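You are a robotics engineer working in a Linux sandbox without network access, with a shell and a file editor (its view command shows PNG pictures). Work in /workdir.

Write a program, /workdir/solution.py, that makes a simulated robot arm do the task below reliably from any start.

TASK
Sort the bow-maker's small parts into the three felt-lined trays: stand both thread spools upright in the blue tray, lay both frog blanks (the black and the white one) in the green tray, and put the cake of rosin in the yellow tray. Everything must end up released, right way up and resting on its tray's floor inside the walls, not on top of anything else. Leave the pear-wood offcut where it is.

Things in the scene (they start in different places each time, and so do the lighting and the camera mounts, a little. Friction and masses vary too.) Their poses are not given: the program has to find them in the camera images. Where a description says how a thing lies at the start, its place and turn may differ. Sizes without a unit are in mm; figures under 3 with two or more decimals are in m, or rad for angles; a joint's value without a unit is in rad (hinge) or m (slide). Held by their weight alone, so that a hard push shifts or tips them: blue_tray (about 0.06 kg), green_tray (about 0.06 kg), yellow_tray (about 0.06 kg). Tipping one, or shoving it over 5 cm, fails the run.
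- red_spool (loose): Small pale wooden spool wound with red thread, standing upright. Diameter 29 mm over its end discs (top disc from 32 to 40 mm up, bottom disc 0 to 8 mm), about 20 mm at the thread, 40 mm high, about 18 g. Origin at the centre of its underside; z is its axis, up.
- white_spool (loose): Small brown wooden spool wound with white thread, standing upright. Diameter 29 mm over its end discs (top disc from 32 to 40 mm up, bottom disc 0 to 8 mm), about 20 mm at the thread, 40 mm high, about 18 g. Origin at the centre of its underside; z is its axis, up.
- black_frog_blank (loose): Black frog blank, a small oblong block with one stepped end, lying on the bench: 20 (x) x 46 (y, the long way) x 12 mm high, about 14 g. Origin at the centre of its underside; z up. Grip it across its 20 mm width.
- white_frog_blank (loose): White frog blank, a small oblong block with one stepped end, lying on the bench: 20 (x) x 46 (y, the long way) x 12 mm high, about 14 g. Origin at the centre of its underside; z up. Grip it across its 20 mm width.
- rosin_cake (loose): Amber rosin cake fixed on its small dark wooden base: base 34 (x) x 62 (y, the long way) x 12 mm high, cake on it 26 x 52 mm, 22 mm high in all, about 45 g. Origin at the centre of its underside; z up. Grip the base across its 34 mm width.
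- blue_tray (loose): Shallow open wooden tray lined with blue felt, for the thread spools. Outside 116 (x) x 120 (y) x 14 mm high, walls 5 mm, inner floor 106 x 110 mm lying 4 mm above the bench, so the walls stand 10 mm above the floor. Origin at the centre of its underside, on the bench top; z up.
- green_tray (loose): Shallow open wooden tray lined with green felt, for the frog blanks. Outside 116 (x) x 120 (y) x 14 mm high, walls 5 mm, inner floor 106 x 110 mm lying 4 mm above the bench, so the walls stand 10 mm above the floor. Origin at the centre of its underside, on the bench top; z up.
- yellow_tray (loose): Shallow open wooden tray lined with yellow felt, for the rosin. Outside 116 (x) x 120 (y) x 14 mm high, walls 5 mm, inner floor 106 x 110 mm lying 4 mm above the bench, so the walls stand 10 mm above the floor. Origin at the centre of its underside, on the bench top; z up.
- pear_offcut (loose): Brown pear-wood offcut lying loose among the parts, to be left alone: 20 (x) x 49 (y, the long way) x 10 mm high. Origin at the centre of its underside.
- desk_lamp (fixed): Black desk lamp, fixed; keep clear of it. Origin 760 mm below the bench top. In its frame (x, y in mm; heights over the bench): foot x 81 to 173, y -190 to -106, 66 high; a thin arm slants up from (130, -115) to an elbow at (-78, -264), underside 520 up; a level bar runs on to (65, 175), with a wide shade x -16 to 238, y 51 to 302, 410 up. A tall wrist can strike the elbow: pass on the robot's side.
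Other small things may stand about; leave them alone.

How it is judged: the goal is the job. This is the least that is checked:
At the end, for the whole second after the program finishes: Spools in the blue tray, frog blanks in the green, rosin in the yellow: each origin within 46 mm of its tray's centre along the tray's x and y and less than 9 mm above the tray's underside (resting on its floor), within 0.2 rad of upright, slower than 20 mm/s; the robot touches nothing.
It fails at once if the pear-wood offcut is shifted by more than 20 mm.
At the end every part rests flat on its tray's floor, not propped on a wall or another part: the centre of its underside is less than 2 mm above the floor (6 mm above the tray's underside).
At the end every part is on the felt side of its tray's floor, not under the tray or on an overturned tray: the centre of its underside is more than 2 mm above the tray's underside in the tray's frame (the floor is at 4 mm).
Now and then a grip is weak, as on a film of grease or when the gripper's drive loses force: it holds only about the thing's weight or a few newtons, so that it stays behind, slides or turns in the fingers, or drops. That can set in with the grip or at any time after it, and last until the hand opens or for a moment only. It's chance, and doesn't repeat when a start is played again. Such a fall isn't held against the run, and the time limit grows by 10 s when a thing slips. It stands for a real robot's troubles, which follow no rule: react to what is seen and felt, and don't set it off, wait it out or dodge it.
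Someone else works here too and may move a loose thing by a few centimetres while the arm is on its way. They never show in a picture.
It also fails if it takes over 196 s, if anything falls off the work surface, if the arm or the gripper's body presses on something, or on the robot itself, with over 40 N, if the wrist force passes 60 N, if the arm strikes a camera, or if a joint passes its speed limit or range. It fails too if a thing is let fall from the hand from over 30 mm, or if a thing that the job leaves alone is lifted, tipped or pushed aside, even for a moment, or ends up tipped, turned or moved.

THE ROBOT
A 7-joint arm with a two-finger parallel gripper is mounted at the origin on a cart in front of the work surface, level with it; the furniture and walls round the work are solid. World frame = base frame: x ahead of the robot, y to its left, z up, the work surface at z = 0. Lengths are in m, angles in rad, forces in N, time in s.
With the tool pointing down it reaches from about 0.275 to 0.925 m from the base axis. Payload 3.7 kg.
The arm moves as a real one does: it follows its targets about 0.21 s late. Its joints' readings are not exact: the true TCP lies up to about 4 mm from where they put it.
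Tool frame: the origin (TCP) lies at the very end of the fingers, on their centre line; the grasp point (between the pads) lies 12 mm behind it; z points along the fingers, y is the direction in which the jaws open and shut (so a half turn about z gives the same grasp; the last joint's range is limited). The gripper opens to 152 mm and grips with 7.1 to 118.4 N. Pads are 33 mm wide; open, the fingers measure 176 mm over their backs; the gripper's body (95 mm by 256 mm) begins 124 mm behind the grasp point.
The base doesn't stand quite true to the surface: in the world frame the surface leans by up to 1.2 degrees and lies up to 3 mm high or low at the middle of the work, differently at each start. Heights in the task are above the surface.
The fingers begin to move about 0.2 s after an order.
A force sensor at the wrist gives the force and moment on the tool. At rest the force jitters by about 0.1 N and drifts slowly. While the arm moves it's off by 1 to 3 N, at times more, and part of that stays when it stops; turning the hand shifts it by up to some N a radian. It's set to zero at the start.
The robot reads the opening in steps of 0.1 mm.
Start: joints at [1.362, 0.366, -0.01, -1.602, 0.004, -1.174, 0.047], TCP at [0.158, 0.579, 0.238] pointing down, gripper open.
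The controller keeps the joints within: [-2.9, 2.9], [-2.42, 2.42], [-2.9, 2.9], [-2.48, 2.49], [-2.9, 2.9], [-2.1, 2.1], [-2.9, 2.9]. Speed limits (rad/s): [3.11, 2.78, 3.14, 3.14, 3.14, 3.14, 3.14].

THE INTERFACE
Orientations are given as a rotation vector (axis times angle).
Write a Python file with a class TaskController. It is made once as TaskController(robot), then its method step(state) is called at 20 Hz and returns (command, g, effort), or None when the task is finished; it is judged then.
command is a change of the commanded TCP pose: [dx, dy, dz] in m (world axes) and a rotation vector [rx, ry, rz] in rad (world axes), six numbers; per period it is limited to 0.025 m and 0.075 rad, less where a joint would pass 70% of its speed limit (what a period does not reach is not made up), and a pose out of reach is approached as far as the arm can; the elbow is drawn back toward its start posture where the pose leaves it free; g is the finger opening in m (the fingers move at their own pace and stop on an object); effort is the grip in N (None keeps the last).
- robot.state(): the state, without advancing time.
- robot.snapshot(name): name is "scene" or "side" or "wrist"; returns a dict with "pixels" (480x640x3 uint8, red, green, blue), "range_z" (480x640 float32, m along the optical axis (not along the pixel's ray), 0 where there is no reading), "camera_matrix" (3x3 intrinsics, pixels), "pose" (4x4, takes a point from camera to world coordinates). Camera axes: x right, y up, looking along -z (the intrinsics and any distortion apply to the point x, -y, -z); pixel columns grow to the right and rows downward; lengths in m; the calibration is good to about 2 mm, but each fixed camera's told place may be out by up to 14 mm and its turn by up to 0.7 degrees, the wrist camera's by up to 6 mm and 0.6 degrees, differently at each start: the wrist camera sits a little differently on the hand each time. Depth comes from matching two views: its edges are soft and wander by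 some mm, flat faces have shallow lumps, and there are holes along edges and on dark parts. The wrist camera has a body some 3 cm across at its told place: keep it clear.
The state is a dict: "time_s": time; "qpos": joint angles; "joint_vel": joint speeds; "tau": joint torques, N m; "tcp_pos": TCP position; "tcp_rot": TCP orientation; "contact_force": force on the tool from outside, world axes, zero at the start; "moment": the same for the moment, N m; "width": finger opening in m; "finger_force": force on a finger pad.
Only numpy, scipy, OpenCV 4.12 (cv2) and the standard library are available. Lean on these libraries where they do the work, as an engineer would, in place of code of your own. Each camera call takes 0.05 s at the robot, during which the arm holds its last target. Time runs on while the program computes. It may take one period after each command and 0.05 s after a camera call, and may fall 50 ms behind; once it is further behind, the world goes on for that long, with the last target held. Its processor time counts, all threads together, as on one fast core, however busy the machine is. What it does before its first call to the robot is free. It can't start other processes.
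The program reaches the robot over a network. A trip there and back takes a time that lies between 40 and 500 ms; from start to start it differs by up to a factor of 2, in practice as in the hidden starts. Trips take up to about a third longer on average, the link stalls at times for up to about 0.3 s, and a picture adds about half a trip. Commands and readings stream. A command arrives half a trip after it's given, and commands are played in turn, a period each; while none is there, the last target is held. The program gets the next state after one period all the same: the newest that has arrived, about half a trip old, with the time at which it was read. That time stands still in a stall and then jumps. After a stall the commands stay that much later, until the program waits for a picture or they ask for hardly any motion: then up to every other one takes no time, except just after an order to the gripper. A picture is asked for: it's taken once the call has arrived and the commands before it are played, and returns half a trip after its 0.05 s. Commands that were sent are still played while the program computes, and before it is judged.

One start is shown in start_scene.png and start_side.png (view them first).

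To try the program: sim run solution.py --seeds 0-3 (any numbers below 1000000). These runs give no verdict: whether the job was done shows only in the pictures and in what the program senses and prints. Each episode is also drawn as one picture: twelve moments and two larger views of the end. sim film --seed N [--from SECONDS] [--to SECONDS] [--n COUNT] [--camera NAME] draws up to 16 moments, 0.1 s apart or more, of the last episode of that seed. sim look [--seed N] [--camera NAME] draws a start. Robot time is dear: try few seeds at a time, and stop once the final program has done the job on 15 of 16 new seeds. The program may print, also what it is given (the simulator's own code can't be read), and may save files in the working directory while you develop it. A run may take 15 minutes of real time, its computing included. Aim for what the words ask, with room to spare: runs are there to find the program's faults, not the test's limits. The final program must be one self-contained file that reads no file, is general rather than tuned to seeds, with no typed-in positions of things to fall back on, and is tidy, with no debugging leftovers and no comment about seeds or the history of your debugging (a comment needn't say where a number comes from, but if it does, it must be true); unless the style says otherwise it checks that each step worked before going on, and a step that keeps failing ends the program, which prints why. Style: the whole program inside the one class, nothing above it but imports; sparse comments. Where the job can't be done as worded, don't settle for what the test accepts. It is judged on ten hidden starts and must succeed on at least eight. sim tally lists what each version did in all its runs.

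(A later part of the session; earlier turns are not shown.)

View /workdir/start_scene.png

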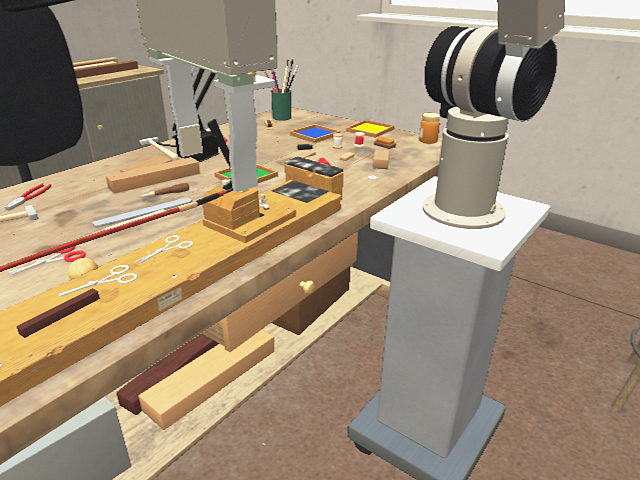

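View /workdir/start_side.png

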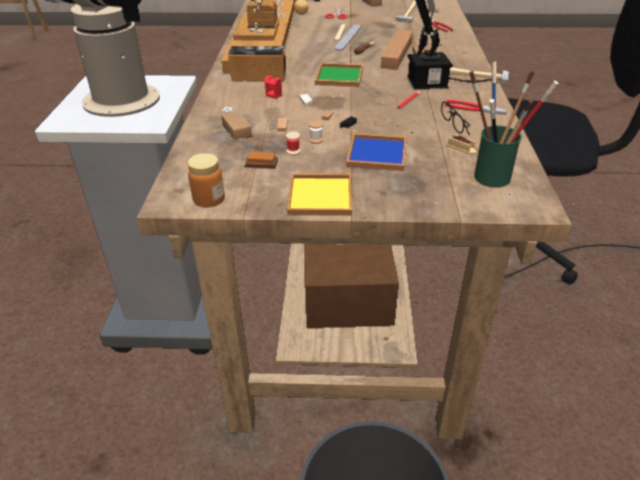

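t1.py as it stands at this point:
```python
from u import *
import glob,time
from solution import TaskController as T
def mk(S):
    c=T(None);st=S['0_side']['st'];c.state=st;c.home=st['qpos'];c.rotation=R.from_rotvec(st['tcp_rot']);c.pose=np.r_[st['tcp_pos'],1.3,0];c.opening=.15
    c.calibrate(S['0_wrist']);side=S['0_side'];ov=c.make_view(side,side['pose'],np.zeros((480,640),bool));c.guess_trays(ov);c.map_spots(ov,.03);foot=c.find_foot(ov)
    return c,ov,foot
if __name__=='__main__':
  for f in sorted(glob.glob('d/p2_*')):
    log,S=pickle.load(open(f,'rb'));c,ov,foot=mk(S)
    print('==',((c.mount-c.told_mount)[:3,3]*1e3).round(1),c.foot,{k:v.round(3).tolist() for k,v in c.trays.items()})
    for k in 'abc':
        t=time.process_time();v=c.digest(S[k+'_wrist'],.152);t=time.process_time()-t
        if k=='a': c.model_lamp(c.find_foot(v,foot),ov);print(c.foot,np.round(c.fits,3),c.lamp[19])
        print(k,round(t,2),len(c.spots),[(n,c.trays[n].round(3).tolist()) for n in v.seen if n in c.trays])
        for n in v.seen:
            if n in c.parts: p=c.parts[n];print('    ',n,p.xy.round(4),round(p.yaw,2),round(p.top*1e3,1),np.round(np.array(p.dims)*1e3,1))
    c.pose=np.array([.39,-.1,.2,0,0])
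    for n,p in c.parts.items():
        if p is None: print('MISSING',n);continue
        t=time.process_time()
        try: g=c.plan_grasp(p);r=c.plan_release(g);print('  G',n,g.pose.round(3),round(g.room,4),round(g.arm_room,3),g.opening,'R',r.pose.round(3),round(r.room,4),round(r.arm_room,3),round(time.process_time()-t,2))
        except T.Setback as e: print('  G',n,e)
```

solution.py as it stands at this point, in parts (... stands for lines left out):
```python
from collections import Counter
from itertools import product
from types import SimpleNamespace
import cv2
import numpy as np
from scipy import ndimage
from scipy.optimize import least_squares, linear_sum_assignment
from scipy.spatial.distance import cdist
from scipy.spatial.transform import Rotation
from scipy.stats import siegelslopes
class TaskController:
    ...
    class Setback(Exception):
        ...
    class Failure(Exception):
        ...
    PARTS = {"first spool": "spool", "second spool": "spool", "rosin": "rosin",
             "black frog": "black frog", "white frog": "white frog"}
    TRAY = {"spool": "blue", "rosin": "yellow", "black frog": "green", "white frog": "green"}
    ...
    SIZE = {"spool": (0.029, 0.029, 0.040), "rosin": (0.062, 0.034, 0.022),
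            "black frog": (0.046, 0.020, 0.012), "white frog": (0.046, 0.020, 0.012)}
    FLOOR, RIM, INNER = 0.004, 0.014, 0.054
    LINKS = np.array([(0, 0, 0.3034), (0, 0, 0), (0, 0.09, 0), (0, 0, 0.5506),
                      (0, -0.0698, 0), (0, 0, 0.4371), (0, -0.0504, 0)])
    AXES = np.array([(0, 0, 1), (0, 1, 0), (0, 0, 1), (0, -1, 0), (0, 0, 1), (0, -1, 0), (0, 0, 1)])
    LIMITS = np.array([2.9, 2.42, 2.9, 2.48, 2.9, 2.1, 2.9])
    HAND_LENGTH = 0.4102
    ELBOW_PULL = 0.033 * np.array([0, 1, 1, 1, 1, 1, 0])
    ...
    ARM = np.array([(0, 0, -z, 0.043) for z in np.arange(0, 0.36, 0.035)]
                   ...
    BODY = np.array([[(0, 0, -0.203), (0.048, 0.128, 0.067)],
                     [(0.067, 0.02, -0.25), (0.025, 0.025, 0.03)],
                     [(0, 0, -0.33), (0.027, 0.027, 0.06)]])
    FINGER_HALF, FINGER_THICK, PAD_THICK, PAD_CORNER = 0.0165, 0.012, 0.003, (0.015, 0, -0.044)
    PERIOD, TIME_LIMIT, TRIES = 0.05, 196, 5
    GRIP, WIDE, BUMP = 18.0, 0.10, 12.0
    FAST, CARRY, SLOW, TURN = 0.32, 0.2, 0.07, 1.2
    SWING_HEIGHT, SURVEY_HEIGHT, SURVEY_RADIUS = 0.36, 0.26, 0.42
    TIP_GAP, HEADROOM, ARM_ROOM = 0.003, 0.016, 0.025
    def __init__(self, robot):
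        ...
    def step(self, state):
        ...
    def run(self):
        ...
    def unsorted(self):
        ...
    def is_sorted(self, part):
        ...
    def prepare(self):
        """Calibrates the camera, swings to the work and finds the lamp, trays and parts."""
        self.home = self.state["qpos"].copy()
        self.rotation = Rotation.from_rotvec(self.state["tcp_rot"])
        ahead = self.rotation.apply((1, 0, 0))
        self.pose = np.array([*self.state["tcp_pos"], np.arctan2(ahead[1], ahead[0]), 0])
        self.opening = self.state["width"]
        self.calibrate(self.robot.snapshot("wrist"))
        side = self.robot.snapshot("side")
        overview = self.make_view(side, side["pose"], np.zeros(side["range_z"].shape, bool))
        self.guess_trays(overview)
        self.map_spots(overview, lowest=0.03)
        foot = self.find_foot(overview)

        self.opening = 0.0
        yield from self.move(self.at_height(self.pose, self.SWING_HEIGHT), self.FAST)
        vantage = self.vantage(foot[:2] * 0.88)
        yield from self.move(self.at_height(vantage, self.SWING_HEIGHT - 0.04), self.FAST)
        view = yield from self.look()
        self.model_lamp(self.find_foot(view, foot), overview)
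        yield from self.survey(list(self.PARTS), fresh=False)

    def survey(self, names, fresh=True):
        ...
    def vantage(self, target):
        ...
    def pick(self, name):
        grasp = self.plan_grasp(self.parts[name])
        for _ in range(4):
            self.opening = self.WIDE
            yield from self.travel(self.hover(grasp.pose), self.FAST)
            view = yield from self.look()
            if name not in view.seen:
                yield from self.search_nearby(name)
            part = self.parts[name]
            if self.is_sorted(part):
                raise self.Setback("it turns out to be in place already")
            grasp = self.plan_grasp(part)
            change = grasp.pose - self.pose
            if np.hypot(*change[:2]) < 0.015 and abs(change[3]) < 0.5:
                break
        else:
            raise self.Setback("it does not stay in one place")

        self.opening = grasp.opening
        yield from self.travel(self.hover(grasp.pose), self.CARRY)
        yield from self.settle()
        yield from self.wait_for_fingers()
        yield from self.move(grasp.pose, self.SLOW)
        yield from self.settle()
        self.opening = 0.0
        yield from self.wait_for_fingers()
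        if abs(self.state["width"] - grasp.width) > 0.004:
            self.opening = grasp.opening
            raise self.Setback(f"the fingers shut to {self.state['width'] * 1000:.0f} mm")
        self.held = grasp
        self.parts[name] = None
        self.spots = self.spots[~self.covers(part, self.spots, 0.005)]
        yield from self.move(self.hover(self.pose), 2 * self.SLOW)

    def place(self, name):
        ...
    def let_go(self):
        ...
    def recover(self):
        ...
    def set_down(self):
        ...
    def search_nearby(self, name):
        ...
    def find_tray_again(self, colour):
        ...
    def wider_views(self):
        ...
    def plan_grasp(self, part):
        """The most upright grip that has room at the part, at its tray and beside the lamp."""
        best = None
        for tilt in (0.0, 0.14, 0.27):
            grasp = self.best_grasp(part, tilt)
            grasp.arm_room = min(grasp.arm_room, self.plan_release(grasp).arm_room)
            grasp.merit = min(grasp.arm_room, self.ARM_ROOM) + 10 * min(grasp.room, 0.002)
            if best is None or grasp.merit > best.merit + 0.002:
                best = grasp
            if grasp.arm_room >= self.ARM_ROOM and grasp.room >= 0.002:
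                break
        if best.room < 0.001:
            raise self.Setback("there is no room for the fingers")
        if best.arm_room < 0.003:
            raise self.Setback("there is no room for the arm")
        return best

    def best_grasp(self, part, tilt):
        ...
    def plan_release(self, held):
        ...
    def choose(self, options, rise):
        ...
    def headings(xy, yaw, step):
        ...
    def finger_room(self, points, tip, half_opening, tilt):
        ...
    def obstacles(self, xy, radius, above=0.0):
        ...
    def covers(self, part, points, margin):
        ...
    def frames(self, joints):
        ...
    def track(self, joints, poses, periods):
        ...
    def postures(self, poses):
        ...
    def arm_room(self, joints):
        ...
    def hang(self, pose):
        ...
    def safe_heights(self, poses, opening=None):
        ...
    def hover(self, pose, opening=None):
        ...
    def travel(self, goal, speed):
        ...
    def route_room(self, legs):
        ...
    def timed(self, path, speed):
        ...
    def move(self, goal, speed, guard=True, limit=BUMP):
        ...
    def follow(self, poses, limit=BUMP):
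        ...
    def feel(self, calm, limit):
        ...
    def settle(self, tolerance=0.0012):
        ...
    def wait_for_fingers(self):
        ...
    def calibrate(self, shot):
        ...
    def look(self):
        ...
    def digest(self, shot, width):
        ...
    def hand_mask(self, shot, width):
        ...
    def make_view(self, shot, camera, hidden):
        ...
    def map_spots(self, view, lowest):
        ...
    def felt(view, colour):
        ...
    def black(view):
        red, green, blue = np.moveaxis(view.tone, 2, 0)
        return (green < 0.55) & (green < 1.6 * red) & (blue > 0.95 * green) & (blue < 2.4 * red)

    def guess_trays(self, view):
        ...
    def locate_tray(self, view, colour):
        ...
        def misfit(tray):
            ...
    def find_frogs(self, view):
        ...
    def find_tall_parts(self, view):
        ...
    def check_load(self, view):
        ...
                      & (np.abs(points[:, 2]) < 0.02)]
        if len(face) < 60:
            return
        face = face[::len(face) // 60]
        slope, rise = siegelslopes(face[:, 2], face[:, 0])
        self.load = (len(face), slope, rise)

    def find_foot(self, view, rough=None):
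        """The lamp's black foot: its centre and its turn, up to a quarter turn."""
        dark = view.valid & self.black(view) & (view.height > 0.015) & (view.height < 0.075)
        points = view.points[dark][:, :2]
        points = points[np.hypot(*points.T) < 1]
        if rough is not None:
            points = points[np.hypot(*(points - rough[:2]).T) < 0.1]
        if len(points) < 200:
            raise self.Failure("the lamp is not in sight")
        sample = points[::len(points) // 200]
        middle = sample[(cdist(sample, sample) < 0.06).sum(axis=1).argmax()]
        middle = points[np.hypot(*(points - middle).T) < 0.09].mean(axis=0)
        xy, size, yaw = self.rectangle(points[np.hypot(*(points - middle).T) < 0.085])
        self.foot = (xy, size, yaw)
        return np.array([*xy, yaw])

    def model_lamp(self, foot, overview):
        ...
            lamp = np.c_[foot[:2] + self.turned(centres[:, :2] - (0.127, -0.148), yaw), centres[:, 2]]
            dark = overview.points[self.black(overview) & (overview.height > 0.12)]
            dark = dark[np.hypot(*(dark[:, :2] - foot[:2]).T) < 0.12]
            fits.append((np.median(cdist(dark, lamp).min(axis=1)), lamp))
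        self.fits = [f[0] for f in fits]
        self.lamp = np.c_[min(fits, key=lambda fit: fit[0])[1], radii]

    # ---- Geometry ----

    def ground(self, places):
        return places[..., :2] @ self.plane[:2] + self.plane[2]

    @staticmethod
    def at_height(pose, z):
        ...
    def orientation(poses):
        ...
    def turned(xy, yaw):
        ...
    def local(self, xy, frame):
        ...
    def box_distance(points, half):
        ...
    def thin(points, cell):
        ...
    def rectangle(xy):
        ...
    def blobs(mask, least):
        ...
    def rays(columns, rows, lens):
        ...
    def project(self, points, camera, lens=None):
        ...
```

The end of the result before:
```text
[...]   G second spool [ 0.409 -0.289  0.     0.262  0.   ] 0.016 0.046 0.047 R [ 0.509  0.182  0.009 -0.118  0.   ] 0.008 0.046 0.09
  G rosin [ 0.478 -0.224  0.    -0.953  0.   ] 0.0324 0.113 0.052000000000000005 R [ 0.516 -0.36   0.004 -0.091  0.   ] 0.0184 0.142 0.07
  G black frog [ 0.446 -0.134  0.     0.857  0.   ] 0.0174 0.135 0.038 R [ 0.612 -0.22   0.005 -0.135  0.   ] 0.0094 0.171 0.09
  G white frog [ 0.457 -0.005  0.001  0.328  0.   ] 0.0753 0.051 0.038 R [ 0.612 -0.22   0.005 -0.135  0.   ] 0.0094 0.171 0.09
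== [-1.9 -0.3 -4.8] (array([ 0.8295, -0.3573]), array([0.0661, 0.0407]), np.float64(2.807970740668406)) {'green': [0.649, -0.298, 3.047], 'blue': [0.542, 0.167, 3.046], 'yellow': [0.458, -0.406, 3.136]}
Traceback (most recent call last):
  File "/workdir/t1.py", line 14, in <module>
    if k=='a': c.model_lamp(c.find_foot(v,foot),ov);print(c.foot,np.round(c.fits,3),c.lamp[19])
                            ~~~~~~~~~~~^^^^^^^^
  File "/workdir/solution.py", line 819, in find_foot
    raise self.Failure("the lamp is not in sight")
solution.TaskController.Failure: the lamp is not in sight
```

```bash
cd /workdir; cat > t2.py <<'E'
from t1 import *
o=[]
for f in sorted(glob.glob('d/p2_*')):
    log,S=pickle.load(open(f,'rb'));c,ov,foot=mk(S)
    im=S['0_side']['pixels'][...,::-1].copy();b=c.black(ov);im[b]=(0,0,255);im[b&ov.valid]=(0,255,0);o.append(im[:240,300:620])
    print([(len(bl[0]),np.median(ov.points[bl][S['0_side']['range_z'][bl]>0],axis=0).round(3).tolist()) for bl in c.blobs(b,150) if (S['0_side']['range_z'][bl]>0).any()])
cv2.imwrite('m.png',cv2.resize(np.vstack([np.hstack(o[:4]),np.hstack(o[4:])]),None,fx=1.5,fy=1.5))
E
python3 t2.py
```

View /workdir/m.png

```text
[(1202, [-1.588, 2.598, -0.72]), (3615, [0.062, -0.032, 0.128]), (1895, [0.758, 0.093, 0.05]), (10781, [1.323, 0.303, -0.25]), (297, [0.322, 0.135, 0.055]), (202, [1.998, 1.918, -0.744]), (47005, [0.421, -0.403, -0.499]), (343, [-0.737, 0.519, -0.805]), (165, [1.13, -0.075, -0.756]), (188, [1.463, -0.059, -0.755]), (1810, [0.017, -0.175, -0.722]), (372, [-0.209, -0.318, -0.787]), (210, [0.525, -0.359, -0.765]), (200, [1.177, -0.368, -0.756]), (442, [0.009, -0.477, -0.782]), (180, [0.138, -0.456, -0.775]), (167, [0.107, -0.467, -0.777]), (757, [-0.045, -0.527, -0.783])]
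[(387, [-1.609, 2.736, -0.618]), (1610, [0.069, -0.039, 0.207]), (1830, [0.76, 0.097, 0.043]), (4572, [1.784, 1.572, -0.755]), (259, [2.093, 2.306, -0.81]), (169, [0.36, 0.125, 0.071]), (163, [-1.572, 2.154, -0.742]), (178, [1.134, 0.5, -0.265]), (5472, [1.244, 0.292, -0.284]), (426, [-0.9, 0.928, -0.743]), (4694, [-0.541, 0.351, -0.747]), (2107, [1.479, 0.31, -0.788]), (387, [0.407, -0.466, -0.063]), (14174, [0.745, -0.549, -0.589]), (303, [0.585, -0.443, -0.086]), (567, [0.107, -0.09, -0.523]), (474, [0.985, -0.253, -0.312]), (160, [-0.281, 0.073, -0.746]), (345, [0.312, -0.406, -0.452]), (157, [1.334, -0.022, -0.782]), (190, [1.154, -0.026, -0.779]), (289, [1.433, -0.063, -0.788]), (256, [1.097, -0.073, -0.785]), (167, [1.188, -0.07, -0.782]), (1418, [-0.031, -0.177, -0.706]), (228, [-0.201, -0.202, -0.754]), (499, [-0.245, -0.323, -0.752]), (322, [0.31, -0.401, -0.743]), (667, [0.536, -0.351, -0.768]), (373, [1.151, -0.372, -0.784]), (1597, [-0.073, -0.513, -0.754]), (540, [0.089, -0.465, -0.757]), (251, [0.244, -0.438, -0.763]), (739, [0.243, -0.552, -0.761]), (248, [1.253, -0.534, -0.781]), (251, [0.004, -0.563, -0.759]), (167, [0.362, -0.556, -0.762])]
[(3382, [0.057, -0.054, 0.252]), (1921, [0.756, 0.101, 0.07]), (11643, [1.311, 0.3, -0.226]), (894, [-1.613, 2.599, -0.584]), (755, [0.068, -0.019, 0.122]), (299, [1.95, 1.962, -0.695]), (297, [0.124, -0.085, -0.085]), (292, [-0.832, 0.939, -0.746]), (306, [-0.743, 0.516, -0.749]), (3040, [-0.467, 0.323, -0.753]), (20523, [0.746, -0.436, -0.492]), (198, [0.237, -0.475, -0.028]), (1923, [1.439, 0.348, -0.723]), (150, [1.45, -0.031, -0.745]), (1735, [0.01, -0.161, -0.692]), (551, [0.301, -0.412, -0.61]), (152, [0.474, -0.39, -0.607]), (184, [-0.197, -0.309, -0.766]), (382, [0.607, -0.316, -0.757]), (185, [0.518, -0.331, -0.76]), (187, [0.028, -0.465, -0.766]), (286, [-0.055, -0.491, -0.766])]
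[(193, [-1.675, 2.594, -0.573]), (154, [-1.662, 2.664, -0.587]), (2804, [0.031, -0.051, 0.234]), (1831, [0.745, 0.1, 0.057]), (9975, [1.283, 0.289, -0.261]), (299, [0.368, 0.021, 0.03]), (181, [1.135, 0.53, -0.258]), (1854, [0.826, -0.367, 0.053]), (237, [-0.465, 0.288, -0.745]), (715, [0.095, -0.083, -0.524]), (291, [1.564, 0.396, -0.774]), (635, [1.306, 0.2, -0.726]), (1537, [-0.017, -0.187, -0.681]), (2201, [0.857, -0.444, -0.762]), (4707, [0.612, -0.616, -0.507]), (255, [-0.086, -0.538, -0.746])]
[(3470, [0.044, -0.042, 0.249]), (458, [0.753, 0.155, 0.145]), (10112, [1.306, 0.3, -0.247]), (419, [-1.598, 2.603, -0.585]), (1418, [0.764, 0.102, 0.056]), (221, [0.254, -0.45, -0.077]), (188, [0.487, -0.429, -0.074]), (340, [0.745, -0.431, -0.07]), (1182, [1.362, 0.272, -0.743]), (242, [0.847, -0.421, -0.083]), (936, [-0.436, 0.286, -0.745]), (1698, [0.011, -0.163, -0.681]), (2618, [0.887, -0.427, -0.758]), (5210, [0.629, -0.601, -0.505]), (425, [-0.069, -0.509, -0.752])]
[(4349, [0.045, -0.041, 0.204]), (1914, [0.744, 0.097, 0.072]), (4306, [1.322, 0.3, 0.033]), (358, [-0.051, -0.054, 0.218]), (308, [-1.63, 2.548, -0.541]), (309, [0.365, 0.03, 0.033]), (5393, [1.221, 0.3, -0.239]), (2471, [0.005, -0.121, -0.081]), (151, [0.433, -0.249, 0.01]), (226, [-0.093, -0.121, -0.151]), (1937, [-0.051, -0.115, -0.295]), (1228, [1.322, 0.266, -0.73]), (3301, [0.031, -0.109, -0.563]), (236, [-0.45, 0.307, -0.746]), (1596, [-0.011, -0.163, -0.691]), (2142, [0.868, -0.423, -0.761]), (4764, [0.618, -0.6, -0.508]), (193, [-0.075, -0.509, -0.764])]
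[(2333, [0.052, -0.025, 0.165]), (1771, [0.737, 0.1, 0.066]), (4167, [1.323, 0.33, 0.047]), (431, [-1.646, 2.6, -0.587]), (445, [-1.633, 2.751, -0.598]), (6655, [1.185, 0.229, -0.231]), (314, [0.103, -0.091, -0.086]), (1319, [0.109, -0.094, -0.489]), (1859, [0.693, -0.427, -0.081]), (197, [-0.441, 0.302, -0.753]), (1027, [1.335, 0.268, -0.721]), (1615, [-0.001, -0.164, -0.693]), (2144, [0.875, -0.414, -0.754]), (5390, [0.622, -0.598, -0.51]), (232, [-0.069, -0.511, -0.766])]
[(946, [-1.607, 2.58, -0.615]), (2753, [0.047, -0.058, 0.219]), (1813, [0.752, 0.084, 0.054]), (13077, [1.251, 0.23, -0.067]), (509, [0.063, -0.034, 0.147]), (34871, [0.314, -0.426, -0.477]), (302, [0.493, -0.262, -0.515]), (5675, [0.621, -0.629, -0.509]), (443, [-0.081, -0.538, -0.753])]
```

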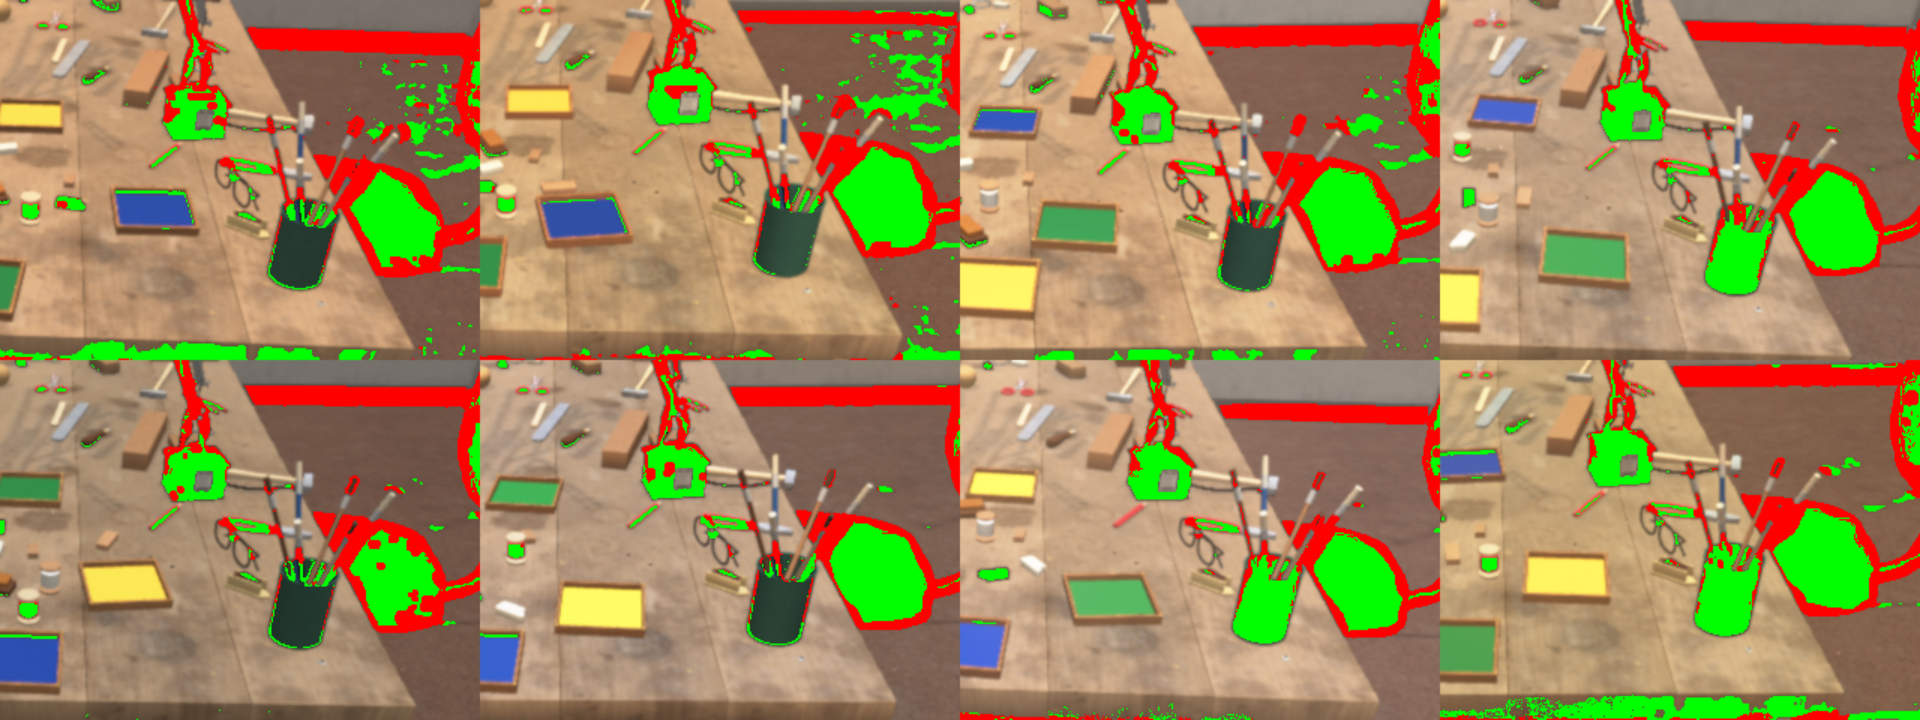

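```bash
cd /workdir; python3 - <<'E'
import re
s=open('solution.py').read()
s=s.replace('''        return (green < 0.55) & (green < 1.6 * red) & (blue > 0.95 * green) & (blue < 2.4 * red)
''','''        neutral = np.abs(view.pixels[..., 1] - view.pixels[..., 0]) < 0.25 * view.pixels[..., 0] + 3
        return neutral & (green < 0.55) & (blue > 0.95 * green) & (blue < 2.4 * red)
''')
a=s.index('    def find_foot(');b=s.index('    # ---- Geometry')
s=s[:a]+'''    def guess_foot(self, view):
        """The middle of the largest black thing that stands on the bench."""
        reach = np.hypot(view.points[..., 0], view.points[..., 1])
        dark = view.valid & self.black(view) & (np.abs(view.height - 0.045) < 0.03) & (np.abs(reach - 0.65) < 0.35)
        points = view.points[dark]
        if len(points) < 200:
            raise self.Failure("the lamp is not in sight")
        areas = ((points - view.camera[:3, 3]) ** 2).sum(axis=1)
        near = cdist(points[::10], points) < 0.08
        return np.median(points[near[(near @ areas).argmax()], :2], axis=0)

    def model_lamp(self, view, rough):
        """Spheres round the lamp, placed by its foot and turned the way that its arm leans."""
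        dark = view.valid & self.black(view)
        points, heights = view.points[dark], view.height[dark]
        distance = np.hypot(*(points[:, :2] - rough).T)
        foot = points[(distance < 0.1) & (heights > 0.04) & (heights < 0.075), :2]
        arm = points[(distance < 0.2) & (heights > 0.15)]
        if len(foot) < 500 or len(arm) < 30:
            raise self.Failure("the lamp cannot be made out")
        xy, size, yaw = self.rectangle(foot)
        pivot, elbow, head = (0.13, -0.115, 0.066), (-0.078, -0.264, 0.545), (0.065, 0.175, 0.575)
        model = np.vstack([np.linspace(pivot, elbow, 20), np.linspace(elbow, head, 16), [(0.111, 0.176, 0.5)]])
        lamps = [np.c_[xy + self.turned(model[:, :2] - (0.127, -0.148), yaw + turn), model[:, 2]]
                 for turn in np.arange(4) * np.pi / 2]
        centres = min(lamps, key=lambda lamp: np.median(cdist(arm, lamp).min(axis=1)))
        self.lamp = np.c_[centres, np.r_[np.full(36, 0.038), 0.15]]
        self.dbg = (xy, size, yaw, len(arm), [np.median(cdist(arm, lamp).min(axis=1)) for lamp in lamps], centres[19])

'''+s[b:]
s=s.replace('foot = self.find_foot(overview)','foot = self.guess_foot(overview)')
s=s.replace('''        vantage = self.vantage(foot[:2] * 0.88)
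        yield from self.move(self.at_height(vantage, self.SWING_HEIGHT - 0.04), self.FAST)
        view = yield from self.look()
        self.model_lamp(self.find_foot(view, foot), overview)
''','''        bearing = np.arctan2(foot[1], foot[0])
        before_lamp = foot - 0.25 * foot / np.hypot(*foot)
        yield from self.move(np.array([*before_lamp, self.SWING_HEIGHT - 0.03, bearing, 0.65]), self.FAST)
        view = yield from self.look()
        self.model_lamp(view, foot)
''')
open('solution.py','w').write(s)
s=open('t1.py').read()
s=s.replace('c.find_foot(ov)','c.guess_foot(ov)').replace('c.foot,{','foot,{').replace("c.model_lamp(c.find_foot(v,foot),ov);print(c.foot,np.round(c.fits,3),c.lamp[19])","c.lamp=LAMP")
s=s.replace("def mk","""_m=np.vstack([np.linspace((0.13, -0.115, 0.066), (-0.078, -0.264, 0.545), 20), np.linspace((-0.078, -0.264, 0.545), (0.065, 0.175, 0.575), 16), [(0.111, 0.176, 0.5)]])
LAMP=np.c_[(.755,.122)+T.turned(_m[:,:2]-(.127,-.148),.14),_m[:,2],np.r_[np.full(36,.038),.15]]
def mk""")
open('t1.py','w').write(s)
E
OMP_NUM_THREADS=1 OPENBLAS_NUM_THREADS=1 python3 t1.py | grep -v '^    '
```

```text
== [-0.6 -0.2  2.4] [0.7553 0.0853] {'green': [0.435, -0.387, 1.472], 'blue': [0.679, -0.174, 1.596], 'yellow': [0.494, 0.146, 0.146]}
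a 0.56 11829 [('yellow', [0.48, 0.15, 0.0]), ('blue', [0.67, -0.175, 1.606])]
b 0.5 13160 [('green', [0.428, -0.39, 1.477]), ('blue', [0.668, -0.18, 1.604])]
c 0.25 14059 [('green', [0.431, -0.387, 1.484]), ('yellow', [0.481, 0.147, 0.012])]
  G first spool [ 0.481 -0.188  0.005 -0.524  0.27 ] 0.0115 0.084 0.047 R [ 0.677 -0.155  0.014  1.604  0.27 ] 0.0107 0.084 0.36
  G second spool [ 0.436 -0.254  0.002  0.    -0.14 ] 0.0191 0.058 0.047 R [ 0.684 -0.205  0.012 -1.537 -0.14 ] 0.008 0.058 0.19
  G rosin [ 0.437 -0.142 -0.    -1.192  0.   ] 0.0255 0.05 0.052000000000000005 R [0.481 0.147 0.008 0.012 0.   ] 0.0205 0.052 0.09
  G black frog [ 0.552 -0.164  0.006 -0.198  0.27 ] 0.0257 0.045 0.038 R [ 0.452 -0.373  0.007 -0.087  0.27 ] 0.0105 0.053 0.16
  G white frog [0.443 0.011 0.001 0.288 0.   ] 0.0421 0.048 0.038 R [ 0.452 -0.373  0.002 -0.087  0.   ] 0.0105 0.087 0.07
== [2.  3.9 0.4] [0.7576 0.0929] {'green': [0.432, -0.353, 3.128], 'blue': [0.595, -0.24, 0.069], 'yellow': [0.533, 0.156, 0.025]}
a 0.2 12825 [('blue', [0.592, -0.235, 0.13]), ('yellow', [0.526, 0.158, 0.019])]
b 0.18 13634 [('green', [0.431, -0.357, 3.107]), ('blue', [0.59, -0.239, 0.148])]
c 0.22 14834 [('green', [0.433, -0.354, 3.124]), ('yellow', [0.525, 0.155, 0.017]), ('blue', [0.592, -0.235, 0.137])]
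  G first spool [ 0.487 -0.218  0.004  0.     0.   ] 0.0226 0.04 0.047 R [ 0.619 -0.247  0.007  0.137  0.   ] 0.008 0.061 0.11
  G second spool [ 0.407 -0.235  0.006  0.     0.   ] 0.0229 0.061 0.047 R [ 0.619 -0.247  0.007  0.137  0.   ] 0.008 0.061 0.12
  G rosin [ 0.453 -0.015  0.004 -1.181  0.   ] 0.03 0.025 0.052000000000000005 R [0.525 0.155 0.007 0.017 0.   ] 0.0175 0.025 0.17
  G black frog [ 0.447 -0.147  0.004  0.083  0.   ] 0.0095 0.046 0.038 R [ 0.453 -0.339  0.009 -0.018  0.   ] 0.011 0.084 0.07
  G white frog [ 0.453 -0.092  0.004  0.501  0.   ] 0.0089 0.041 0.038 R [ 0.453 -0.339  0.009 -0.018  0.   ] 0.011 0.084 0.07
== [ 3.7 -1.6 -1.7] [0.7582 0.0932] {'green': [0.638, -0.196, 2.998], 'blue': [0.536, 0.179, 3.035], 'yellow': [0.522, -0.352, 1.462]}
a 0.19 12871 [('green', [0.633, -0.203, 2.995]), ('blue', [0.531, 0.167, 3.025])]
b 0.18 14022 [('green', [0.634, -0.208, 3.006]), ('yellow', [0.515, -0.362, 1.471])]
c 0.21 14994 [('yellow', [0.516, -0.36, 1.48]), ('blue', [0.532, 0.164, 3.023])]
  G first spool [ 0.509 -0.142  0.004  0.     0.14 ] 0.0192 0.026 0.047 R [ 0.509  0.182  0.012 -0.118  0.14 ] 0.008 0.067 0.21
  G second spool [ 0.409 -0.289  0.     0.262  0.   ] 0.016 0.048 0.047 R [ 0.509  0.182  0.009 -0.118  0.   ] 0.008 0.048 0.12
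  G rosin [ 0.478 -0.224  0.    -0.953  0.   ] 0.0324 0.058 0.052000000000000005 R [ 0.516 -0.36   0.004 -0.091  0.   ] 0.0184 0.142 0.08
  G black frog [ 0.446 -0.134  0.     0.857  0.   ] 0.0174 0.046 0.038 R [ 0.651 -0.23   0.006 -0.135  0.   ] 0.0075 0.047 0.09
  G white frog [ 0.457 -0.005  0.001  0.328  0.   ] 0.0753 0.047 0.038 R [ 0.651 -0.23   0.006 -0.135  0.   ] 0.0075 0.047 0.11
== [-1.9 -0.3 -4.8] [0.7437 0.0885] {'green': [0.649, -0.298, 3.047], 'blue': [0.542, 0.167, 3.046], 'yellow': [0.458, -0.406, 3.136]}
a 0.24 12451 [('green', [0.658, -0.292, 3.03]), ('blue', [0.547, 0.171, 3.038])]
b 0.19 13988 [('green', [0.655, -0.296, 3.056]), ('yellow', [0.463, -0.401, 3.144])]
c 0.2 14775 [('yellow', [0.465, -0.397, 3.154]), ('blue', [0.547, 0.169, 3.051])]
  G first spool [ 0.527 -0.201  0.008  0.524  0.14 ] 0.0131 0.05 0.047 R [ 0.523  0.187  0.011 -0.091  0.14 ] 0.008 0.07 0.2
  G second spool [ 0.481 -0.004  0.006  0.     0.   ] 0.0274 0.028 0.047 R [ 0.523  0.187  0.009 -0.091  0.   ] 0.008 0.039 0.09
  G rosin [ 0.406 -0.144  0.006 -0.216  0.   ] 0.0328 0.073 0.052000000000000005 R [ 0.465 -0.397  0.011  0.013  0.   ] 0.0189 0.105 0.08
  G black frog [ 0.497 -0.14   0.007 -1.518 -0.14 ] 0.0289 0.028 0.038 R [ 0.676 -0.283  0.01  -0.086 -0.14 ] 0.011 0.078 0.12
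  G white frog [ 0.494 -0.267  0.005  1.175  0.   ] 0.0417 0.084 0.038 R [ 0.676 -0.283  0.008 -0.086  0.   ] 0.011 0.084 0.07
== [ 0.1 -2.   4. ] [0.764  0.1011] {'green': [0.49, 0.125, 3.135], 'blue': [0.485, -0.393, 3.097], 'yellow': [0.631, -0.206, 1.683]}
a 0.2 12443 [('green', [0.48, 0.109, 3.09]), ('yellow', [0.626, -0.211, 1.694])]
b 0.23 13456 [('green', [0.478, 0.104, 3.093]), ('yellow', [0.624, -0.215, 1.698]), ('blue', [0.479, -0.408, 3.124])]
c 0.21 14549 [('green', [0.479, 0.106, 3.097]), ('blue', [0.481, -0.404, 3.113])]
  G first spool [ 0.521 -0.221  0.006  0.     0.   ] 0.0227 0.03 0.047 R [ 0.506 -0.42   0.01  -0.029  0.   ] 0.008 0.134 0.12
  G second spool [ 0.494 -0.302  0.006  0.     0.   ] 0.007 0.11 0.047 R [ 0.506 -0.42   0.01  -0.029  0.   ] 0.008 0.134 0.13
  G rosin [ 0.441 -0.221  0.007 -0.249  0.   ] 0.042 0.035 0.052000000000000005 R [ 0.624 -0.215  0.008  0.127  0.   ] 0.0197 0.035 0.09
  G black frog [ 0.437 -0.039  0.007 -1.569  0.   ] 0.0396 0.052 0.038 R [ 0.46   0.122  0.013 -0.044  0.   ] 0.011 0.052 0.12
  G white frog [ 0.437 -0.116  0.007  1.464  0.   ] 0.0188 0.05 0.038 R [ 0.46   0.122  0.013 -0.044  0.   ] 0.011 0.052 0.12
== [-5.2 -1.9 -2.5] [0.7462 0.0889] {'green': [0.502, 0.092, 3.021], 'blue': [0.454, -0.405, 1.523], 'yellow': [0.614, -0.283, 3.063]}
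a 0.21 11085 [('green', [0.513, 0.09, 2.998]), ('yellow', [0.623, -0.283, 3.054])]
b 0.24 12676 [('green', [0.514, 0.087, 3.019]), ('yellow', [0.624, -0.287, 3.068]), ('blue', [0.462, -0.409, 1.508])]
c 0.22 13892 [('green', [0.514, 0.089, 3.004]), ('blue', [0.462, -0.406, 1.512])]
  G first spool [ 0.506 -0.141  0.003  0.     0.14 ] 0.0211 0.028 0.047 R [ 0.486 -0.422  0.003 -0.059  0.14 ] 0.008 0.105 0.19
  G second spool [ 0.431 -0.054  0.001  0.     0.   ] 0.0311 0.064 0.047 R [ 0.486 -0.422  0.    -0.059  0.   ] 0.008 0.124 0.1
  G rosin [ 0.405 -0.149 -0.001  1.295  0.   ] 0.0234 0.077 0.052000000000000005 R [ 0.624 -0.287  0.002 -0.073  0.   ] 0.0205 0.096 0.08
  G black frog [ 0.445 -0.251 -0.003 -0.861  0.   ] 0.0197 0.032 0.038 R [ 0.492  0.077  0.007 -0.137  0.   ] 0.0107 0.032 0.11
  G white frog [ 0.501 -0.292 -0.004 -0.608  0.   ] 0.0059 0.039 0.038 R [ 0.485  0.078  0.007 -0.137  0.   ] 0.0101 0.039 0.1
== [0.3 1.1 0.9] [0.7381 0.094 ] {'green': [0.643, -0.259, 0.117], 'blue': [0.447, -0.388, 3.073], 'yellow': [0.486, 0.12, 1.478]}
a 0.18 11990 [('green', [0.656, -0.269, 0.107]), ('yellow', [0.495, 0.113, 1.51])]
b 0.21 13053 [('green', [0.654, -0.271, 0.104]), ('yellow', [0.493, 0.11, 1.527]), ('blue', [0.456, -0.401, 3.071])]
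c 0.18 14311 [('yellow', [0.494, 0.113, 1.525]), ('blue', [0.459, -0.397, 3.079])]
  G first spool [ 0.475 -0.085  0.005 -0.262  0.14 ] 0.0229 0.072 0.047 R [ 0.483 -0.414  0.005 -0.063  0.14 ] 0.008 0.111 0.17
  G second spool [ 0.419 -0.289 -0.     0.     0.   ] 0.0103 0.076 0.047 R [ 0.433 -0.41   0.003 -0.063  0.   ] 0.008 0.088 0.09
  G rosin [0.44  0.002 0.003 0.154 0.   ] 0.0135 0.027 0.052000000000000005 R [ 0.494  0.113  0.009 -0.046  0.   ] 0.0183 0.027 0.1
  G black frog [ 0.494 -0.21  -0.001  0.315  0.   ] 0.0319 0.046 0.038 R [ 0.675 -0.284  0.004  0.104  0.   ] 0.0102 0.075 0.07
  G white frog [ 0.552 -0.182  0.002 -0.985 -0.14 ] 0.0112 0.047 0.038 R [ 0.636 -0.288  0.006  0.104 -0.14 ] 0.0099 0.077 0.12
== [0.8 1.3 0.5] [0.7522 0.0787] {'green': [0.498, -0.411, 3.087], 'blue': [0.513, 0.149, 0.042], 'yellow': [0.65, -0.241, 3.073]}
a 0.2 12771 [('blue', [0.51, 0.159, 0.096]), ('yellow', [0.651, -0.226, 3.064])]
b 0.2 14111 [('green', [0.498, -0.402, 3.106]), ('yellow', [0.651, -0.23, 3.094])]
c 0.18 15060 [('green', [0.498, -0.399, 3.102]), ('blue', [0.511, 0.156, 0.079])]
  G first spool [ 0.546 -0.208  0.005  0.262  0.14 ] 0.0182 0.04 0.047 R [0.485 0.169 0.007 0.079 0.14 ] 0.008 0.059 0.21
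  G second spool [ 0.41  -0.15   0.003  0.     0.   ] 0.0401 0.063 0.047 R [0.485 0.169 0.005 0.079 0.   ] 0.008 0.063 0.12
  G rosin [ 0.446 -0.046  0.001  0.528  0.   ] 0.0435 0.047 0.052000000000000005 R [ 0.651 -0.23   0.005 -0.048  0.   ] 0.019 0.047 0.11
  G black frog [ 0.424  0.048 -0.     0.189  0.   ] 0.025 0.049 0.038 R [ 0.519 -0.385  0.008 -0.039  0.   ] 0.0097 0.147 0.08
  G white frog there is no room for the fingers
```

```bash
cd /workdir; python3 - <<'E'
s=open('solution.py').read()
s=s.replace('''        if best.room < 0.001:
            raise self.Setback("there is no room for the fingers")
        if best.arm_room < 0.003:
            raise self.Setback("there is no room for the arm")
''','')
s=s.replace('''            raise self.Setback("it does not stay in one place")
''','''            raise self.Setback("it does not stay in one place")
        if grasp.room < 0.001 or grasp.arm_room < 0.003:
            raise self.Setback("there is no room to grip it")
''')
open('solution.py','w').write(s)
E
cat > harness.txt <<'E'

import pickle, time
Base = TaskController
class TaskController(Base):
    def __init__(s, robot):
        super().__init__(robot); s.log=[]; s.shots=[]; s.notes=[]
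    def step(s, st):
        try: r = super().step(st)
        except Exception:
            import traceback; traceback.print_exc(); print(traceback.format_exc()); r=None
        s.log.append((st, s.pose.copy(), s.opening, s.held is not None))
        if r is None:
            q=np.array([l[0]['qpos'] for l in s.log[::4]]);s.bulk=s.bulk[:0];rm=np.concatenate([s.arm_room(q[i:i+20]) for i in range(0,len(q),20)])
            F=np.array([l[0]['contact_force'] for l in s.log])
            fn='d/r_%d.pkl'%(time.time()*1000%1e9)
            print(fn,'lamp room %.3f at %.1f'%(rm.min(),s.log[rm.argmin()*4][0]['time_s']),'elbow',s.lamp[19:20,:2].round(3),'maxF %.1f'%np.linalg.norm(F,axis=1).max())
            for n,p in s.parts.items():
                if p is not None: print('  ',n,p.lie,(s.local(p.xy,s.trays[s.TRAY[p.kind]])*1e3).round(0),round(p.top*1e3,1),end=';')
            print()
            pickle.dump(dict(log=s.log,shots=s.shots,notes=s.notes,mount=s.mount,told=s.told_mount,lens=s.lens,lamp=s.lamp),open(fn,'wb'))
        return r
    def digest(s, shot, width):
        import copy
        before=copy.deepcopy((s.parts,s.trays,s.held,s.plane))
        v=super().digest(shot,width)
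        s.shots.append(dict(shot=shot,width=width,t=s.state['time_s'],before=before,pose=s.pose.copy(),seen=v.seen))
        return v
    def note(s,*a):
        s.notes.append((round(s.state['time_s'],1),)+a)
        if VERBOSE: print(*s.notes[-1])
    def let_go(s):
        s.note('release',s.pose.round(3),s.state['contact_force'].round(1),'load',np.round(getattr(s,'load',0),4),'w %.4f'%s.state['width'])
        yield from super().let_go()
    def place(s,name):
        h=s.held; s.note('got',name,h.pose.round(3),'room %.3f arm %.3f'%(h.room,h.arm_room),'w %.4f'%s.state['width'],'f %.1f'%s.state['finger_force'])
        yield from super().place(name)
E
cat > go.sh <<'E'
#!/bin/bash
(cat solution.py harness.txt; echo "VERBOSE=${2:-0}") > dev.py; sim run dev.py --seeds $1
E
chmod +x go.sh; ./go.sh 1-2 1
```

```text
seed 1: ran (139.62 s, 4.51 s of it while the program computed)
  peaks (forces smoothed over 0.04 s; joint_speed as a share of its limit): {'wrist_N': 35.81, 'joint_speed': 0.38}
  printed:
    15.2 got first spool [ 0.486 -0.219  0.003 -0.262  0.   ] room 0.012 arm 0.048 w 0.0253 f 18.0
    19.3 release [ 0.617 -0.251  0.005  0.146  0.   ] [-0.1 -0.1 -0.2] load [ 6.30e+01 -2.41e-02 -7.00e-04] w 0.0253
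    29.2 got second spool [ 0.406 -0.237  0.005  0.262  0.   ] room 0.020 arm 0.055 w 0.0250 f 18.0
    34.7 release [ 0.57  -0.247  0.006  0.139  0.   ] [-0.5 -0.1  0.2] load [ 6.1e+01 -2.6e-02 -7.0e-04] w 0.0250
    46.2 s, rosin: the hand met something
    46.3 release [ 0.456 -0.015  0.02  -1.2    0.   ] [-1.6  3.7 13.6] load [ 6.1e+01 -2.6e-02 -7.0e-04] w 0.0340
    57.8 got black frog [ 0.446 -0.147  0.003  0.097  0.   ] room 0.008 arm 0.055 w 0.0198 f 18.0
    62.2 release [ 0.449 -0.342  0.007 -0.016  0.   ] [-0.4 -0.1  0.3] load [ 6.30e+01 -2.04e-02 -6.00e-04] w 0.0198
    72.6 got white frog [ 0.452 -0.093  0.003  0.49   0.   ] room 0.009 arm 0.051 w 0.0200 f 0.9
    72.7 s, white frog: it slipped from the fingers
    72.7 release [ 0.452 -0.095  0.033  0.485  0.   ] [-1.3 -0.1 -0.2] load [ 6.30e+01 -2.04e-02 -6.00e-04] w 0.0073
    80.8 s, rosin: the hand met something
    82.2 release [ 0.455 -0.014  0.002  1.963  0.   ] [ 0.2  0.2 -0.3] load [ 6.30e+01 -2.04e-02 -6.00e-04] w 0.0339
    90.5 s, white frog: the hand met something
    91.8 release [ 0.443 -0.092  0.003  0.492  0.   ] [-0.  -0.2  0.2] load [ 6.30e+01 -2.04e-02 -6.00e-04] w 0.0198
    99.7 s, rosin: the hand met something
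    101.1 release [ 0.453 -0.015  0.002  1.946  0.   ] [ 0.4 -0.1  0.1] load [ 6.30e+01 -2.04e-02 -6.00e-04] w 0.0339
    108.9 s, white frog: the hand met something
    109.1 release [ 0.444 -0.092  0.003  0.497  0.   ] [-0.7  2.9 24.8] load [ 6.30e+01 -2.04e-02 -6.00e-04] w 0.0198
    116.9 s, rosin: the hand met something
    118.5 release [ 0.45  -0.015  0.003  1.93   0.   ] [ 0.7  0.2 -0.3] load [ 6.30e+01 -2.04e-02 -6.00e-04] w 0.0339
    126.5 s, white frog: the hand met something
    126.5 release [ 0.444 -0.092  0.02   0.51   0.   ] [1.6 0.4 4.2] load [ 6.30e+01 -2.04e-02 -6.00e-04] w 0.0198
    134.3 s, rosin: the hand met something
    135.9 release [ 0.448 -0.017  0.003  1.915  0.   ] [ 0.3 -0.2 -0.3] load [ 6.30e+01 -2.04e-02 -6.00e-04] w 0.0339
    Stopped: rosin failed 5 times, lastly as the hand met something.
    d/r_217458566.pkl lamp room 0.021 at 37.8 elbow [[ 0.578 -0.02 ]] maxF 38.3
       first spool upright [ 23. -14.] 44.1;   second spool upright [-22.  -7.] 44.0;   rosin upright [ -85. -170.] 22.5;   black frog upright [-22. -14.] 15.7;   white frog upright [  -2. -261.] 11.6;
seed 2: ran (92.62 s, 3.41 s of it while the program computed)
  peaks (forces smoothed over 0.04 s; joint_speed as a share of its limit): {'wrist_N': 20.52, 'joint_speed': 0.46}; upsets: ['red_spool was moved 19 mm at 9.8 s']
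  printed:
    15.3 got first spool [ 0.507 -0.142  0.003 -0.262  0.14 ] room 0.019 arm 0.035 w 0.0256 f 18.0
    21.5 release [ 0.507  0.185  0.012 -0.12   0.14 ] [-0.2 -0.1 -0.1] load [ 6.1e+01  9.0e-04 -6.0e-04] w 0.0256
    32.3 got second spool [ 0.424 -0.296  0.002  0.    -0.27 ] room 0.016 arm 0.023 w 0.0260 f 18.0
    39.0 release [ 0.512  0.14   0.013  1.442 -0.27 ] [-0.3 -0.3 -0.4] load [ 6.10e+01  2.23e-02 -9.00e-04] w 0.0260
    47.4 got rosin [ 4.790e-01 -2.220e-01 -2.000e-03  2.097e+00  0.000e+00] room 0.040 arm 0.066 w 0.0339 f 18.0
    53.0 release [ 0.513 -0.361  0.001 -0.103  0.   ] [-0.1 -0.4 -0.5] load [ 6.1e+01  4.7e-03 -4.0e-04] w 0.0339
    60.5 got black frog [ 0.444 -0.134 -0.001  0.857  0.   ] room 0.068 arm 0.049 w 0.0198 f 18.0
    65.3 release [ 0.649 -0.227  0.003 -0.129  0.   ] [-0.1  0.1 -0.4] load [ 6.4e+01  4.0e-04 -5.0e-04] w 0.0198
    73.7 got white frog [ 0.456 -0.005  0.001  0.32   0.   ] room 1.000 arm 0.024 w 0.0198 f 18.0
    79.0 release [ 0.607 -0.201  0.003 -0.124  0.   ] [0.  0.2 0.2] load [ 6.1e+01 -8.8e-03 -1.1e-03] w 0.0198
    Done: every part was seen resting in its tray.
    d/r_217408231.pkl lamp room 0.005 at 62.0 elbow [[ 0.572 -0.013]] maxF 22.5
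       first spool upright [15. 28.] 44.0;   second spool upright [ 27. -15.] 44.4;   rosin upright [ 4. -1.] 26.3;   black frog upright [-21.  20.] 15.7;   white frog upright [25.  0.] 15.8;
seed 1 drawn, picture: /workdir/pics/film_13_1.png
seed 2 drawn, picture: /workdir/pics/film_13_2.png
2 run
```

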